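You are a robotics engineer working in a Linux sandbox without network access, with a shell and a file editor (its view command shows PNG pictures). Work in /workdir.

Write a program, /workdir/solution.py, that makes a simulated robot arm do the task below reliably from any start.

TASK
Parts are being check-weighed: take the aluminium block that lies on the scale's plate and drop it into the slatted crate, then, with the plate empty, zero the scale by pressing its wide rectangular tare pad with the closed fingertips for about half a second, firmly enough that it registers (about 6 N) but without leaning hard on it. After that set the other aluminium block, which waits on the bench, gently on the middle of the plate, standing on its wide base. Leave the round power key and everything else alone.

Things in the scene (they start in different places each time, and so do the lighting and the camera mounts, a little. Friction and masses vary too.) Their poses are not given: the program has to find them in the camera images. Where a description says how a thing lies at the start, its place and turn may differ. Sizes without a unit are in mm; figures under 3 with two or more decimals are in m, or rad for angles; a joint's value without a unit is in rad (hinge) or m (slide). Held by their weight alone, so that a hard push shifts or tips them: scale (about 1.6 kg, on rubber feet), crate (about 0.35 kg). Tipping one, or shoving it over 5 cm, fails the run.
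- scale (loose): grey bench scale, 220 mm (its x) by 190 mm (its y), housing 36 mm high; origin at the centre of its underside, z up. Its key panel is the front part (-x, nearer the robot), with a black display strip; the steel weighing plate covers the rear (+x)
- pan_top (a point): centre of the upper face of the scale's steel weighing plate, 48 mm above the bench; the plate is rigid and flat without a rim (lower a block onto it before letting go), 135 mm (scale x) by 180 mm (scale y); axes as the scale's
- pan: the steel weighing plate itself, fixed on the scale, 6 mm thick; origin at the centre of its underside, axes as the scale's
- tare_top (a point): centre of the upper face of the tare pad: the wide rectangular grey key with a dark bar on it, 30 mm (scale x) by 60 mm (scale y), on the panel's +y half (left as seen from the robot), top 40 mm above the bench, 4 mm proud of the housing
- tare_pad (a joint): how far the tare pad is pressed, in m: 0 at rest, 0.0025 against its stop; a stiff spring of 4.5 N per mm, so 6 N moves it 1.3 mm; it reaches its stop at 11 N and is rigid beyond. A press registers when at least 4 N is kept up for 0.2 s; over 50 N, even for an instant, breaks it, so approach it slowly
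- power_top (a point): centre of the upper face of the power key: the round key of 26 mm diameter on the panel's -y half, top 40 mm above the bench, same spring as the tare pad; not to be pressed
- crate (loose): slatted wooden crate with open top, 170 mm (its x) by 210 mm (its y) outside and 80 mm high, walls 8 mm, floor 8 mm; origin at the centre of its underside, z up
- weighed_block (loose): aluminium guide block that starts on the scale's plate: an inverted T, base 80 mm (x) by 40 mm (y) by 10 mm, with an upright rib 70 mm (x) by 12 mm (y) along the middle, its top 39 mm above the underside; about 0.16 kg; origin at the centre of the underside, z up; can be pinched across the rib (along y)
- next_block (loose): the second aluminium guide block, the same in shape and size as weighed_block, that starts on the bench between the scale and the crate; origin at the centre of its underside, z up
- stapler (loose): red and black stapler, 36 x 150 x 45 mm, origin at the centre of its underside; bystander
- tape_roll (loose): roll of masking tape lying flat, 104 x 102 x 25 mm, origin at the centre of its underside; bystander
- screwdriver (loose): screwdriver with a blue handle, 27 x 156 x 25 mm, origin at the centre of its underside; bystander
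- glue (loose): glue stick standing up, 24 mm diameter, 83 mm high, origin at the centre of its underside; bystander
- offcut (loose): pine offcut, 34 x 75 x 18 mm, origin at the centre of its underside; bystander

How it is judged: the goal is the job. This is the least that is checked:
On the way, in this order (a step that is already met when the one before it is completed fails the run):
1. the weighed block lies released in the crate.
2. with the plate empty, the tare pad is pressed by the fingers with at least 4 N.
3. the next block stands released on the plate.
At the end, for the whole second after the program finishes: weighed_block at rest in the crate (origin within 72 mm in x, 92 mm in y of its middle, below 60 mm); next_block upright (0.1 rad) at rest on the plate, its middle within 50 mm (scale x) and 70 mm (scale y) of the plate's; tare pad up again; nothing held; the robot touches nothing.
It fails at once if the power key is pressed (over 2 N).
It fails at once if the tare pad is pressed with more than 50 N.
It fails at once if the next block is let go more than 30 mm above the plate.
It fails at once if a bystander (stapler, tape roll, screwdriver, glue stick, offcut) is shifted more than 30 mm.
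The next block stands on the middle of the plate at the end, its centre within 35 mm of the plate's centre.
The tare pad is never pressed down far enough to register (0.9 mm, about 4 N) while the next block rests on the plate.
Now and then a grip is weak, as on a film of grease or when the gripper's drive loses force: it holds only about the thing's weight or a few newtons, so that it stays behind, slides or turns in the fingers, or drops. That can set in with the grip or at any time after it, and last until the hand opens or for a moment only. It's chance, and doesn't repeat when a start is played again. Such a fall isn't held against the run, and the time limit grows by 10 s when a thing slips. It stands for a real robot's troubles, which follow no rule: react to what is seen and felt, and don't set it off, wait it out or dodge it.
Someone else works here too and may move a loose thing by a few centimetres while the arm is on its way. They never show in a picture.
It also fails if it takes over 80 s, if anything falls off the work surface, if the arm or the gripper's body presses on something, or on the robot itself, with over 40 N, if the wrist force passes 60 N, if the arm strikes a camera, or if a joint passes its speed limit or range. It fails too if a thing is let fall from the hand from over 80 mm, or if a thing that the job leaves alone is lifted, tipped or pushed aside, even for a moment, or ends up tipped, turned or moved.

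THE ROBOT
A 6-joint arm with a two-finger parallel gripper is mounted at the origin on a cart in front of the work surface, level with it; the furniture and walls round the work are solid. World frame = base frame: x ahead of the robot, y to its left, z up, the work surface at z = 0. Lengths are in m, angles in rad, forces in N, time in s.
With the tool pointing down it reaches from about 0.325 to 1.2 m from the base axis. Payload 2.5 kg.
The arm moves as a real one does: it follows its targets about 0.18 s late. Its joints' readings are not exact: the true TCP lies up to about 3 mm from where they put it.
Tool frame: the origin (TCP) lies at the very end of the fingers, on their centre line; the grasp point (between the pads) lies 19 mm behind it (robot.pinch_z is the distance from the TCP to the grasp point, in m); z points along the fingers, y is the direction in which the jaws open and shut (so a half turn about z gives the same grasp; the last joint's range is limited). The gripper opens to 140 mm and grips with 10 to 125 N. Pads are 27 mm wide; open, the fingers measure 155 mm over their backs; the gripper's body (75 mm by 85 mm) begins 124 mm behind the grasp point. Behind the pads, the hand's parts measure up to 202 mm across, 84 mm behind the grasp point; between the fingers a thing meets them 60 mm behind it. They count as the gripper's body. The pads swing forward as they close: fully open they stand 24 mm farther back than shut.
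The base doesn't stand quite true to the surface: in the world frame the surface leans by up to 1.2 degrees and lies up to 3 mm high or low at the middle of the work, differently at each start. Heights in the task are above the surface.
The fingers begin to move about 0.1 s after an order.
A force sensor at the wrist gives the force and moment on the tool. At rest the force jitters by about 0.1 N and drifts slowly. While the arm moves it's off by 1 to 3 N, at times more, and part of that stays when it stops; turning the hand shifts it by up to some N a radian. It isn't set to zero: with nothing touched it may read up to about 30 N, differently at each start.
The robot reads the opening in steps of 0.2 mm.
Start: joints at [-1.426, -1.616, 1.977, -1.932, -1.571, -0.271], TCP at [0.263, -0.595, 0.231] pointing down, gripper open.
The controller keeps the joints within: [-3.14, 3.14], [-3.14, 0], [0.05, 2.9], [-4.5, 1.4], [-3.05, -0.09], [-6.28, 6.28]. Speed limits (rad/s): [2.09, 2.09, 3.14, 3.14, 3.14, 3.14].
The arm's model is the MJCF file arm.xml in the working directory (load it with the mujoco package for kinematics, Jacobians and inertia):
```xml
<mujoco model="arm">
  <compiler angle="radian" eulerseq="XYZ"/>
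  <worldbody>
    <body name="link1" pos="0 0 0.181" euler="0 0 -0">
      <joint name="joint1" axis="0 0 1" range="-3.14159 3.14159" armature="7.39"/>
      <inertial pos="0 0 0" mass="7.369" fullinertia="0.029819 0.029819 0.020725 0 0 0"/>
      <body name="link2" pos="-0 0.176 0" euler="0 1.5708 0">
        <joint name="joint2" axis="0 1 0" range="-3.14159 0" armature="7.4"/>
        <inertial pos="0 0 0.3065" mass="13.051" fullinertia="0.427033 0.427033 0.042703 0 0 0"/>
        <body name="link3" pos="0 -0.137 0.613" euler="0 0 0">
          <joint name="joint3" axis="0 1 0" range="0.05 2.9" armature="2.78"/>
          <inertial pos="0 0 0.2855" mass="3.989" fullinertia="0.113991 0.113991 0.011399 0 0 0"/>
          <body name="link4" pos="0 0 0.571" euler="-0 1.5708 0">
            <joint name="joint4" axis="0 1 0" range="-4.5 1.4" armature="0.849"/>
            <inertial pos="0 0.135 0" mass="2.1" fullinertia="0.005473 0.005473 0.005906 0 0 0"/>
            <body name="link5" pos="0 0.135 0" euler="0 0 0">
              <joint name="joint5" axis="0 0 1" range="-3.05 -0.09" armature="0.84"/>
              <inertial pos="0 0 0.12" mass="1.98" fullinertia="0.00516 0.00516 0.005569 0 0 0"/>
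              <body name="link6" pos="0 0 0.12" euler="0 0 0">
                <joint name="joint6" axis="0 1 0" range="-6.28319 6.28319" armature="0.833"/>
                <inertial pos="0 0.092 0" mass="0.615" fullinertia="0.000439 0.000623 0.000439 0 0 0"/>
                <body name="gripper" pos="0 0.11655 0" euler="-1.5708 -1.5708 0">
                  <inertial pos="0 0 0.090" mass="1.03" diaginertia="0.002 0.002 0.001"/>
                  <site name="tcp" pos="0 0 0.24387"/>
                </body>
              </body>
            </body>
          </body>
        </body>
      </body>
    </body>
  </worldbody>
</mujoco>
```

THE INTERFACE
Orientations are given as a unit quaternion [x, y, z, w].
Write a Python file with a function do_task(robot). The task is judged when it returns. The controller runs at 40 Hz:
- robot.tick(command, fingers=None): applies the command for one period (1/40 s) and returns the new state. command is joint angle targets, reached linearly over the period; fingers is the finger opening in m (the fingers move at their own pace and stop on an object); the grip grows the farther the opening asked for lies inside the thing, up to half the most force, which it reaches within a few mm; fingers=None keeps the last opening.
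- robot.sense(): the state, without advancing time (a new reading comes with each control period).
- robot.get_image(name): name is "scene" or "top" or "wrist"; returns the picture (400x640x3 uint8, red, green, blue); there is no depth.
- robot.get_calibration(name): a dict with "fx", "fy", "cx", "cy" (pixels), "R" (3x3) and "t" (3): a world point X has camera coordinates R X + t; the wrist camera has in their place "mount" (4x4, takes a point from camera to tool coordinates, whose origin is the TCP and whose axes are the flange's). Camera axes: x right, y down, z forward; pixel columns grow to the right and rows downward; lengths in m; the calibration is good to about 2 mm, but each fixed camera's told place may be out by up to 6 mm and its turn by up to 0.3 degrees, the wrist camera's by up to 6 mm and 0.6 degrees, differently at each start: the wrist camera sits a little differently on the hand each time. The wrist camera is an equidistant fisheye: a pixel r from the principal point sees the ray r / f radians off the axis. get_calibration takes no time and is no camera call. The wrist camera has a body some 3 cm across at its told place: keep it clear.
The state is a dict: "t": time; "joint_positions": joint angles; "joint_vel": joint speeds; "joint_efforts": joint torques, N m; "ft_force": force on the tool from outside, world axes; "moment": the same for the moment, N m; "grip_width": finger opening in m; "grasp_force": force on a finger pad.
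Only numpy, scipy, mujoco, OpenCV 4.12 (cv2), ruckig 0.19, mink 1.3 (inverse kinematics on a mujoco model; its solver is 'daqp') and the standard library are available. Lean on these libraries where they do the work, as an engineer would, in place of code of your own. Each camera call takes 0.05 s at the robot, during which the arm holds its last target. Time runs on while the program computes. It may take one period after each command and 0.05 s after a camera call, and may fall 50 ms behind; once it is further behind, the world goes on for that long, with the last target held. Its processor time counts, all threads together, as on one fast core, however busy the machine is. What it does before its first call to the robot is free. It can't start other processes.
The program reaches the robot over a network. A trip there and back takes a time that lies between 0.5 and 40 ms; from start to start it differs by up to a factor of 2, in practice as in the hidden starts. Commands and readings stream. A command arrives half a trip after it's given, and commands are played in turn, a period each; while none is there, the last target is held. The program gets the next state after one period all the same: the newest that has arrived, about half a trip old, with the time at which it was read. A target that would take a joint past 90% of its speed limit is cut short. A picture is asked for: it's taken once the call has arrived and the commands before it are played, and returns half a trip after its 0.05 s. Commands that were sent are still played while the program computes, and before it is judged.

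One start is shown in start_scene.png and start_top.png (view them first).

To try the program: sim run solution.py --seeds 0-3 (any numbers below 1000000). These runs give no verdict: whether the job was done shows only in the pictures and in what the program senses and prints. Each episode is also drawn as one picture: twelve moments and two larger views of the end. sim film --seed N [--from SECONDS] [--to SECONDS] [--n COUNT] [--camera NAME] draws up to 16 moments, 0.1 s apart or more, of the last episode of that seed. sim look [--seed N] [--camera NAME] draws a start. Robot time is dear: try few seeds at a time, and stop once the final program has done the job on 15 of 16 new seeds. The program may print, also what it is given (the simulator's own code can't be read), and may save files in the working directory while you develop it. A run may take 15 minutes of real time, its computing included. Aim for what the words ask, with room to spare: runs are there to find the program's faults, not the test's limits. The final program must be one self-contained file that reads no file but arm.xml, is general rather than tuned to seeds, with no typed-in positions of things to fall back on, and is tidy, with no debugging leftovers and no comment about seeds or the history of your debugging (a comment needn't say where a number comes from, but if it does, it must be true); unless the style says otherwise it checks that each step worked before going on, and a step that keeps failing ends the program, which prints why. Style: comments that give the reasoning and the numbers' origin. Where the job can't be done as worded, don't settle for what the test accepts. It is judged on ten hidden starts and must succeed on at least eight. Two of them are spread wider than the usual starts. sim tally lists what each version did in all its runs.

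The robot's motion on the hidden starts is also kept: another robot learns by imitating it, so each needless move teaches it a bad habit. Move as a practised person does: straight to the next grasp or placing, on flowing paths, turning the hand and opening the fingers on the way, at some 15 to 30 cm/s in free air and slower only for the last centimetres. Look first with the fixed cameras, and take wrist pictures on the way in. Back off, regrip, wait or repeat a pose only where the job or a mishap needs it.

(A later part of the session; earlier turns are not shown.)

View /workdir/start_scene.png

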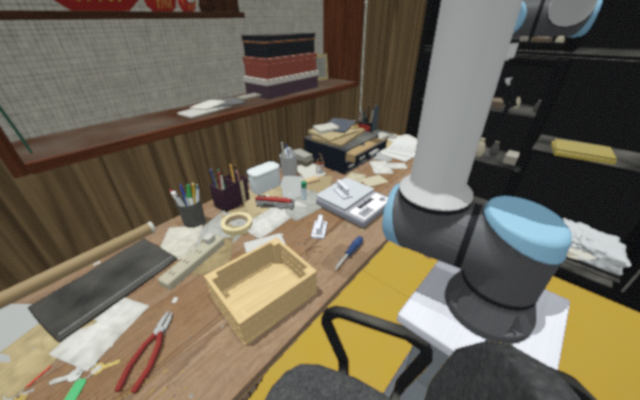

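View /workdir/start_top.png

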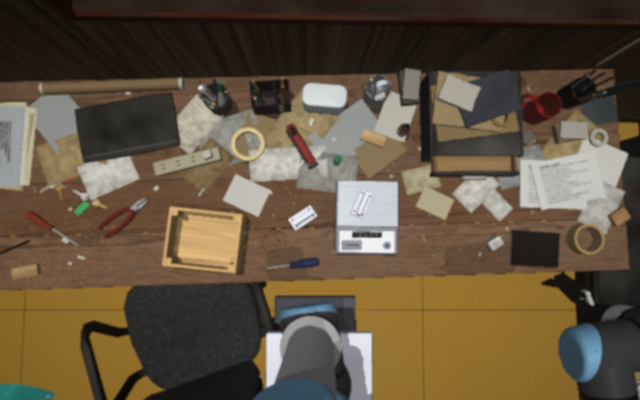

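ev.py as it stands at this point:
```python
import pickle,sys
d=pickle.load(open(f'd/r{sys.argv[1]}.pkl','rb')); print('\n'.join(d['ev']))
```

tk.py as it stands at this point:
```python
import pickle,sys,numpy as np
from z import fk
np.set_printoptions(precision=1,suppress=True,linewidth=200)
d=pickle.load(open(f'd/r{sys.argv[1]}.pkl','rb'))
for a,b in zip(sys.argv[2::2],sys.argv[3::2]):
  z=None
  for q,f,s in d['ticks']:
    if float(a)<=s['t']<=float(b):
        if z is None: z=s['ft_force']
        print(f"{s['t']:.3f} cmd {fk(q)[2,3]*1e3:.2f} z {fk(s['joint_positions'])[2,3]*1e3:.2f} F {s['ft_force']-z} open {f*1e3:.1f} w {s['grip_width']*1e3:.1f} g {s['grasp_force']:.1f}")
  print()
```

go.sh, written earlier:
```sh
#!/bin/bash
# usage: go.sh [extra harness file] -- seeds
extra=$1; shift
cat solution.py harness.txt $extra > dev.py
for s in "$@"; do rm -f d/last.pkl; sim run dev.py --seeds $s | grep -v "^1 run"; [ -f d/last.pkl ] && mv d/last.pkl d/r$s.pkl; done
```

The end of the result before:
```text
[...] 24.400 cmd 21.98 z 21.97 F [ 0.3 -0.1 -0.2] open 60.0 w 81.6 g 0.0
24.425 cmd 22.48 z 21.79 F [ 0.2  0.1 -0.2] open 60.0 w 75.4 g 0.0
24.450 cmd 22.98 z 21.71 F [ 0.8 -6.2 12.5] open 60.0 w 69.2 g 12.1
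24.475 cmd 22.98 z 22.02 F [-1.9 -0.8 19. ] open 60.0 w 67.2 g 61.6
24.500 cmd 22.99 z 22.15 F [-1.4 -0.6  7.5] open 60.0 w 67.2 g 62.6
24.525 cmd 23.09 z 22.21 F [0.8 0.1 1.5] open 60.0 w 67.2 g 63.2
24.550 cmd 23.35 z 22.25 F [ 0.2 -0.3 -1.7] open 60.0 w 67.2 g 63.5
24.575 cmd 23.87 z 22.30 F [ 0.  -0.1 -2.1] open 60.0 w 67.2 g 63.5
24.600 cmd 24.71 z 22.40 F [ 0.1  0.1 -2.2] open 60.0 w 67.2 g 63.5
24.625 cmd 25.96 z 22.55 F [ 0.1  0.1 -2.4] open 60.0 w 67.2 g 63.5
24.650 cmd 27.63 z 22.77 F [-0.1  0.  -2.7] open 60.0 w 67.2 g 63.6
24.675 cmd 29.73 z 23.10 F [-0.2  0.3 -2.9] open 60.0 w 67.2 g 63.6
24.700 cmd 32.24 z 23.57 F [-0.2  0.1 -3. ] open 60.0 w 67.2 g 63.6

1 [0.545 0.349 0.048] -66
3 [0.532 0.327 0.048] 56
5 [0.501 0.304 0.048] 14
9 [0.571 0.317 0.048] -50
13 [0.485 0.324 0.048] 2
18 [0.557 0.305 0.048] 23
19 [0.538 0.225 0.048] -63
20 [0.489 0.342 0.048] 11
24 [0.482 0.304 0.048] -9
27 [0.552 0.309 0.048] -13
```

```bash
cd /workdir && cat > f2.txt <<'E'
# far-askew grasp on the weighed block; next block laid on its side behind the program's back
_cg=Job.choose_grasp
def cg(j,space,block,pose,keep=None):
    saved=GRASPS.cost.copy()
    if block is j.weighed: GRASPS.cost[abs(GRASPS.skew)<1.0]+=20
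    r=_cg(j,space,block,pose,keep); GRASPS.cost[:]=saved; return r
Job.choose_grasp=cg
E
cat > f3.txt <<'E'
_pk=Job.pick
def pk(j,b):
    lay=b.pose; _pk(j,b)
    if b is j.next and not hasattr(j,'toppled'):
        j.toppled=True
        sp=np.array([j.standing(lay[:3,3]+(dx,dy,0),turn(h*Z)@R,0.004-(BLOCK_SKIN@R[2]).min()) for h in np.arange(12)*np.pi/6 for dx,dy in ((0,0),(.03,.03),(.03,-.03))
             for R in [turn(s*np.radians(a)*AX) for s in (-1,1) for a in (70,80)]])
        ch=j.aim(sp@inverse(j.held),0,None,'topple'); j.travel(lambda _:ch,None); j.arm.hold(.3); j.let_go(); j.arm.opening=.11; j.arm.hold(.5); j.withdraw()
        b.pose,b.lost=j.levelled(frame((.02,-.02,0))@b.pose,0),True
        raise Mishap('INJECTED topple')
Job.pick=pk
E
(cat f2.txt f3.txt; echo "AX=X") > f4.txt; ./go.sh f4.txt 18; python3 ev.py 18 | grep -v "track scale\|track crate\|watch"
```

```text
seed 18: ran (24.59 s, 0.26 s of it while the program computed)
  peaks (forces smoothed over 0.04 s; joint_speed as a share of its limit): {'wrist_N': 22.53, 'joint_speed': 0.68}; upsets: ['crate was moved 35 mm at 2.2 s']
  printed:
    clearing the plate, at 5.8 s: the weighed block slipped out of the fingers
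    clearing the plate, at 10.9 s: the hand ran into something
    loading the plate, at 19.4 s: topple is out of reach
    done: the next block stands 3 mm from the plate's middle
seed 18 drawn, picture: /workdir/pics/film_26_18.png
0.00 up [-1.106 -0.041] limit -0.212 tipshift [-3.382 -0.058 -0.862] 0.89
0.00 top scale [506.9 285.4   0.6] yaw -12 tilt 1
0.00 top crate [ 440.1 -270.4    0.6] yaw 2 tilt 1
0.00 top weighed block [553.6 308.6  49.3] yaw 23 tilt 1
0.00 top next block [451.3 -58.8  -2. ] yaw 94 tilt 1
      route L=1.14 top=0.231 24ms
3.61    track weighed block [0.67] 0.67 [553.  305.5  50.3] yaw 24 tilt 1 12ms
4.20    track weighed block [0.68] 0.68 [553.1 303.5  51.3] yaw 24 tilt 1 12ms
4.49    track weighed block [0.68] 0.68 [552.9 302.3  51.2] yaw 24 tilt 1 8ms
5.07 ARRIVED 2911 [551.6 295.2  78.4] yaw 86 tilt 65 slack 95
5.57 PICKED 0.008034 45.94376916781022
      route L=0.77 top=0.160 44ms
6.18 METAL 0
6.18 RECOVERED [0.67, 0.56, 0.39, 0.37, 0.35, 0.33, 0.32, 0.31] [563.2 325.7  51.4] yaw 70 tilt 1 204ms
      route L=0.16 top=0.133 4ms
6.98    track weighed block [0.67] 0.67 [562.8 325.2  51.3] yaw 70 tilt 1 12ms
7.48 ARRIVED 1075 [567.6 339.5  77.6] yaw 71 tilt 55 slack 16
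7.78 PICKED 0.009682 61.83576730481036
      route L=0.79 top=0.156 48ms
10.44    track next block [0.39, 0.68, 0.39] 0.68 [448.9 -69.8   1.1] yaw 94 tilt 1 52ms
10.76    track next block [0.59] 0.59 [449.  -68.7   0.9] yaw 94 tilt 1 8ms
      route L=0.13 top=0.134 8ms
11.30    track next block [0.63] 0.63 [449.8 -67.7   0.9] yaw 94 tilt 1 8ms
11.85 ARRIVED 492 [ 474.4 -248.7   49.5] yaw 60 tilt 48 slack 572
12.12 METAL 3915
      route L=0.74 top=0.130 40ms
15.44 ARRIVED 917 [433.1 350.4  56.9] yaw 85 tilt 52 slack 22
16.12 TOUCH mm above expected 1.3
      route L=0.50 top=0.091 4ms
18.54    track next block [0.69] 0.69 [450.6 -67.8  -0.4] yaw 94 tilt 1 8ms
19.09 ARRIVED 1003 [449.2 -54.6  24.2] yaw 95 tilt 45 slack 379
19.39 PICKED 0.00927 62.536589876922335
      route L=0.43 top=0.137 4ms
21.59 ARRIVED 114 [543.2 286.3  81.5] yaw 96 tilt 45 slack 25
22.24 TOUCH mm above expected 1.3
23.28    track next block [0.63] 0.63 [544.8 274.1  51.4] yaw 95 tilt 1 8ms
```

```bash
cd /workdir && python3 ev.py 18 | head -48; python3 tk.py 18 10.3 11.3; sim film --seed 18 --from 9.6 --to 11.8 --n 12 --camera scene
```

```text
0.00 up [-1.106 -0.041] limit -0.212 tipshift [-3.382 -0.058 -0.862] 0.89
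0.00 top scale [506.9 285.4   0.6] yaw -12 tilt 1
0.00 top crate [ 440.1 -270.4    0.6] yaw 2 tilt 1
0.00 top weighed block [553.6 308.6  49.3] yaw 23 tilt 1
0.00 top next block [451.3 -58.8  -2. ] yaw 94 tilt 1
      route L=1.14 top=0.231 24ms
1.94    track crate [0.61] 0.61 [ 438.8 -278.3    2. ] yaw 2 tilt 1 11ms
1.94  watch weighed block 20ms tcp [ 352.7 -325.8  202.9] yaw -19 tilt 17
3.61    track scale [0.72] 0.72 [505.8 281.    1.3] yaw -12 tilt 1 12ms
3.61    track weighed block [0.67] 0.67 [553.  305.5  50.3] yaw 24 tilt 1 12ms
3.61  watch weighed block 33ms tcp [478.   49.8 163.3] yaw 38 tilt 43
4.20    track scale [0.73] 0.73 [506.3 279.8   2.3] yaw -12 tilt 1 8ms
4.20    track weighed block [0.68] 0.68 [553.1 303.5  51.3] yaw 24 tilt 1 12ms
4.20  watch weighed block 28ms tcp [521.7 179.6 150.5] yaw 62 tilt 56
4.49    track scale [0.75] 0.75 [506.3 279.8   2.3] yaw -12 tilt 1 10ms
4.49    track weighed block [0.68] 0.68 [552.9 302.3  51.2] yaw 24 tilt 1 8ms
4.49  watch weighed block 29ms tcp [541.7 240.7 136.9] yaw 79 tilt 63
5.07 ARRIVED 2911 [551.6 295.2  78.4] yaw 86 tilt 65 slack 95
5.57 PICKED 0.008034 45.94376916781022
      route L=0.77 top=0.160 44ms
6.18 METAL 0
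6.18 RECOVERED [0.67, 0.56, 0.39, 0.37, 0.35, 0.33, 0.32, 0.31] [563.2 325.7  51.4] yaw 70 tilt 1 204ms
      route L=0.16 top=0.133 4ms
6.98    track weighed block [0.67] 0.67 [562.8 325.2  51.3] yaw 70 tilt 1 12ms
6.98  watch weighed block 18ms tcp [555.  296.5 121. ] yaw 77 tilt 58
7.48 ARRIVED 1075 [567.6 339.5  77.6] yaw 71 tilt 55 slack 16
7.78 PICKED 0.009682 61.83576730481036
      route L=0.79 top=0.156 48ms
9.85  watch crate 6ms tcp [476.4 -63.8 155.8] yaw 64 tilt 51
10.44    track next block [0.39, 0.68, 0.39] 0.68 [448.9 -69.8   1.1] yaw 94 tilt 1 52ms
10.44  watch crate 64ms tcp [ 441.2 -227.4  156.1] yaw 61 tilt 49
10.76    track crate [0.19, 0.77] 0.77 [ 467.5 -263.4   -0.1] yaw 2 tilt 1 19ms
10.76    track next block [0.59] 0.59 [449.  -68.7   0.9] yaw 94 tilt 1 8ms
10.76  watch crate 34ms tcp [ 433.6 -282.5  123.4] yaw 60 tilt 48
      route L=0.13 top=0.134 8ms
11.30    track crate [0.78] 0.78 [ 466.1 -263.2    0.6] yaw 2 tilt 1 6ms
11.30    track next block [0.63] 0.63 [449.8 -67.7   0.9] yaw 94 tilt 1 8ms
11.30  watch crate 20ms tcp [ 459.3 -263.6  114.5] yaw 60 tilt 48
11.85 ARRIVED 492 [ 474.4 -248.7   49.5] yaw 60 tilt 48 slack 572
12.12 METAL 3915
      route L=0.74 top=0.130 40ms
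13.98    track scale [0.73] 0.73 [505.1 279.9   1.4] yaw -12 tilt 1 15ms
13.98  watch scale 25ms tcp [443.3  48.1 129.7] yaw 74 tilt 50
14.57    track scale [0.72] 0.72 [506.4 281.8   1.6] yaw -12 tilt 1 6ms
14.57  watch scale 16ms tcp [435.2 213.4 128.1] yaw 81 tilt 51
14.89    track scale [0.72] 0.72 [506.4 281.8   1.6] yaw -12 tilt 1 8ms
14.89  watch scale 15ms tcp [433.2 297.  117.3] yaw 84 tilt 52
15.44 ARRIVED 917 [433.1 350.4  56.9] yaw 85 tilt 52 slack 22
10.300 cmd 155.93 z 156.13 F [0. 0. 0.] open 2.0 w 8.7 g 66.1
10.325 cmd 155.86 z 156.14 F [-0.2  0.6  0. ] open 2.0 w 8.7 g 66.1
10.350 cmd 155.63 z 156.15 F [-0.4  0.2  0.5] open 2.0 w 8.7 g 66.1
10.375 cmd 154.99 z 156.15 F [-0.2  1.1  0.1] open 2.0 w 8.7 g 66.1
10.467 cmd 153.31 z 155.98 F [ 0.5 -2.4  0.4] open 2.0 w 8.7 g 66.2
10.492 cmd 148.59 z 155.88 F [ 0.9 -1.3  1. ] open 2.0 w 8.7 g 66.2
10.517 cmd 139.15 z 155.64 F [0.9 0.1 1.2] open 2.0 w 8.7 g 66.1
10.542 cmd 132.45 z 155.05 F [0.7 0.7 2.2] open 2.0 w 8.7 g 66.1
10.567 cmd 126.10 z 153.82 F [-0.3 -0.5  2.4] open 2.0 w 8.7 g 66.2
10.592 cmd 120.17 z 151.78 F [ 0.1 -1.2  2.8] open 2.0 w 8.7 g 66.2
10.617 cmd 114.67 z 148.95 F [ 0.6 -1.5  2.5] open 2.0 w 8.7 g 66.2
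10.642 cmd 107.26 z 145.46 F [-0.8 -2.   1.8] open 2.0 w 8.7 g 66.2
10.667 cmd 100.78 z 141.44 F [-0.  -1.9  1.8] open 2.0 w 8.7 g 66.2
10.692 cmd 95.23 z 136.94 F [-0.3 -2.2  2. ] open 2.0 w 8.7 g 66.2
10.783 cmd 90.56 z 118.65 F [ 0.8 -0.5 -1.2] open 2.0 w 8.7 g 66.1
10.808 cmd 86.74 z 114.37 F [ 0.4  0.1 -1.1] open 2.0 w 8.7 g 66.1
10.833 cmd 83.79 z 110.49 F [ 0.8 -0.1 -0. ] open 2.0 w 8.7 g 66.1
10.858 cmd 82.29 z 106.80 F [ 1.  -0.3  0.2] open 2.0 w 8.7 g 66.1
10.883 cmd 81.19 z 103.25 F [ 3.  -0.2  9. ] open 2.0 w 8.7 g 67.0
10.908 cmd 80.49 z 100.15 F [ 5.6 -1.9 26.7] open 2.0 w 8.7 g 69.7
10.933 cmd 108.15 z 97.44 F [ 5.9 -0.9 28.7] open 2.0 w 8.7 g 72.1
10.958 cmd 115.11 z 95.23 F [ 6.4 -1.6  6.7] open 2.0 w 8.7 g 71.6
10.983 cmd 122.02 z 93.97 F [ 1.9  1.5 -6.6] open 2.0 w 8.7 g 69.4
11.008 cmd 128.64 z 94.55 F [ 0.9  0.9 -5.3] open 2.0 w 8.7 g 69.4
11.033 cmd 133.30 z 96.78 F [ 1.3  0.5 -4. ] open 2.0 w 8.7 g 69.4
11.058 cmd 133.07 z 100.18 F [-0.2 -0.4 -2.2] open 2.0 w 8.7 g 69.5
11.083 cmd 130.25 z 104.30 F [-0.2 -1.2 -0.3] open 2.0 w 8.7 g 69.5
11.108 cmd 126.45 z 108.56 F [-0.2 -1.6  1. ] open 2.0 w 8.7 g 69.5
11.133 cmd 122.18 z 112.44 F [-0.9 -1.3  2.1] open 2.0 w 8.7 g 69.5
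11.158 cmd 117.62 z 115.56 F [-0.6 -1.7  3. ] open 2.0 w 8.7 g 69.5
11.183 cmd 110.70 z 117.73 F [-0.3 -2.   3.6] open 2.0 w 8.7 g 69.5
11.208 cmd 104.04 z 118.88 F [ 0.2 -0.6  3.8] open 2.0 w 8.7 g 69.5
11.233 cmd 97.94 z 118.97 F [0.2 0.1 3.4] open 2.0 w 8.7 g 69.5

picture: /workdir/pics/part_7_18.png
```

View /workdir/pics/part_7_18.png

```bash
cd /workdir && cat vw.py; python3 vw.py 18
```

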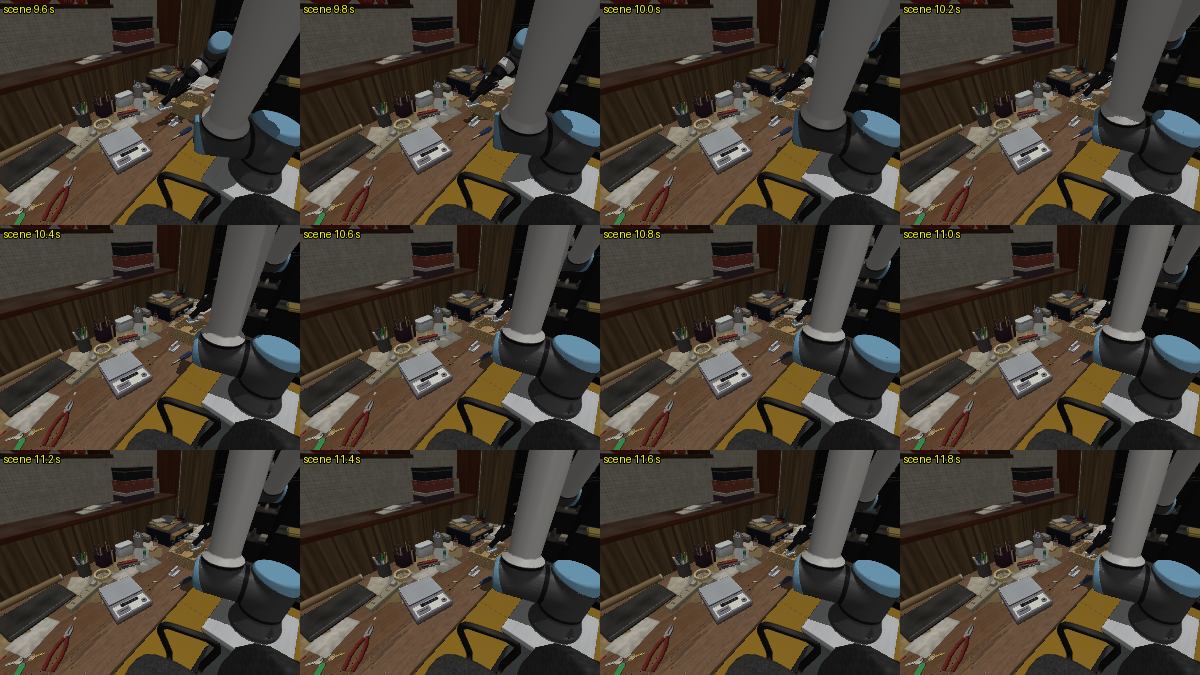

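```text
import pickle,sys,cv2,numpy as np
from solution import *
from z import fk
d=pickle.load(open(f'd/r{sys.argv[1]}.pkl','rb')); sel=[int(a) for a in sys.argv[2:]]
V={v[0]:v for v in d['views']}; out=[]
for k,(n,im,a,b,_) in enumerate(d['pics']):
    if n!='wrist' or (sel and k not in sel) or k==0: continue
    T=fk(b['joint_positions']-.05*(b['joint_positions']-a['joint_positions'])/(b['t']-a['t'])); v=View(im,d['cal_wrist'],T@d['mount'])
    s=2 if sel else 1; x0,y0,w,h=(125,70,360,300) if sel else (80,30,470,340)
    o=cv2.resize(im[y0:y0+h,x0:x0+w,::-1],None,fx=s,fy=s,interpolation=cv2.INTER_CUBIC)
    if k in V:
        for name,p in V[k][1]+[('held',None if V[k][2] is None else T@V[k][2])]:
            if p is not None:
                for q in (v.project({'scale':SCALE,'crate':CRATE}.get(name,BLOCK).edges(p,v.eye)[0])-(x0,y0)+.5)*s-.5: cv2.circle(o,tuple(np.int32(np.round(q))),s-1,(0,0,255),-1)
    cv2.putText(o,f"{k} {b['t']:.1f}",(5,15),0,.5,(0,255,255),2); out.append(o)
n=2 if sel and len(out)<5 else 3 if sel else 4
out+=[0*out[0]]*(-len(out)%n)
cv2.imwrite('m.png',np.vstack([np.hstack(out[i:i+n]) for i in range(0,len(out),n)]))
```

View /workdir/m.png

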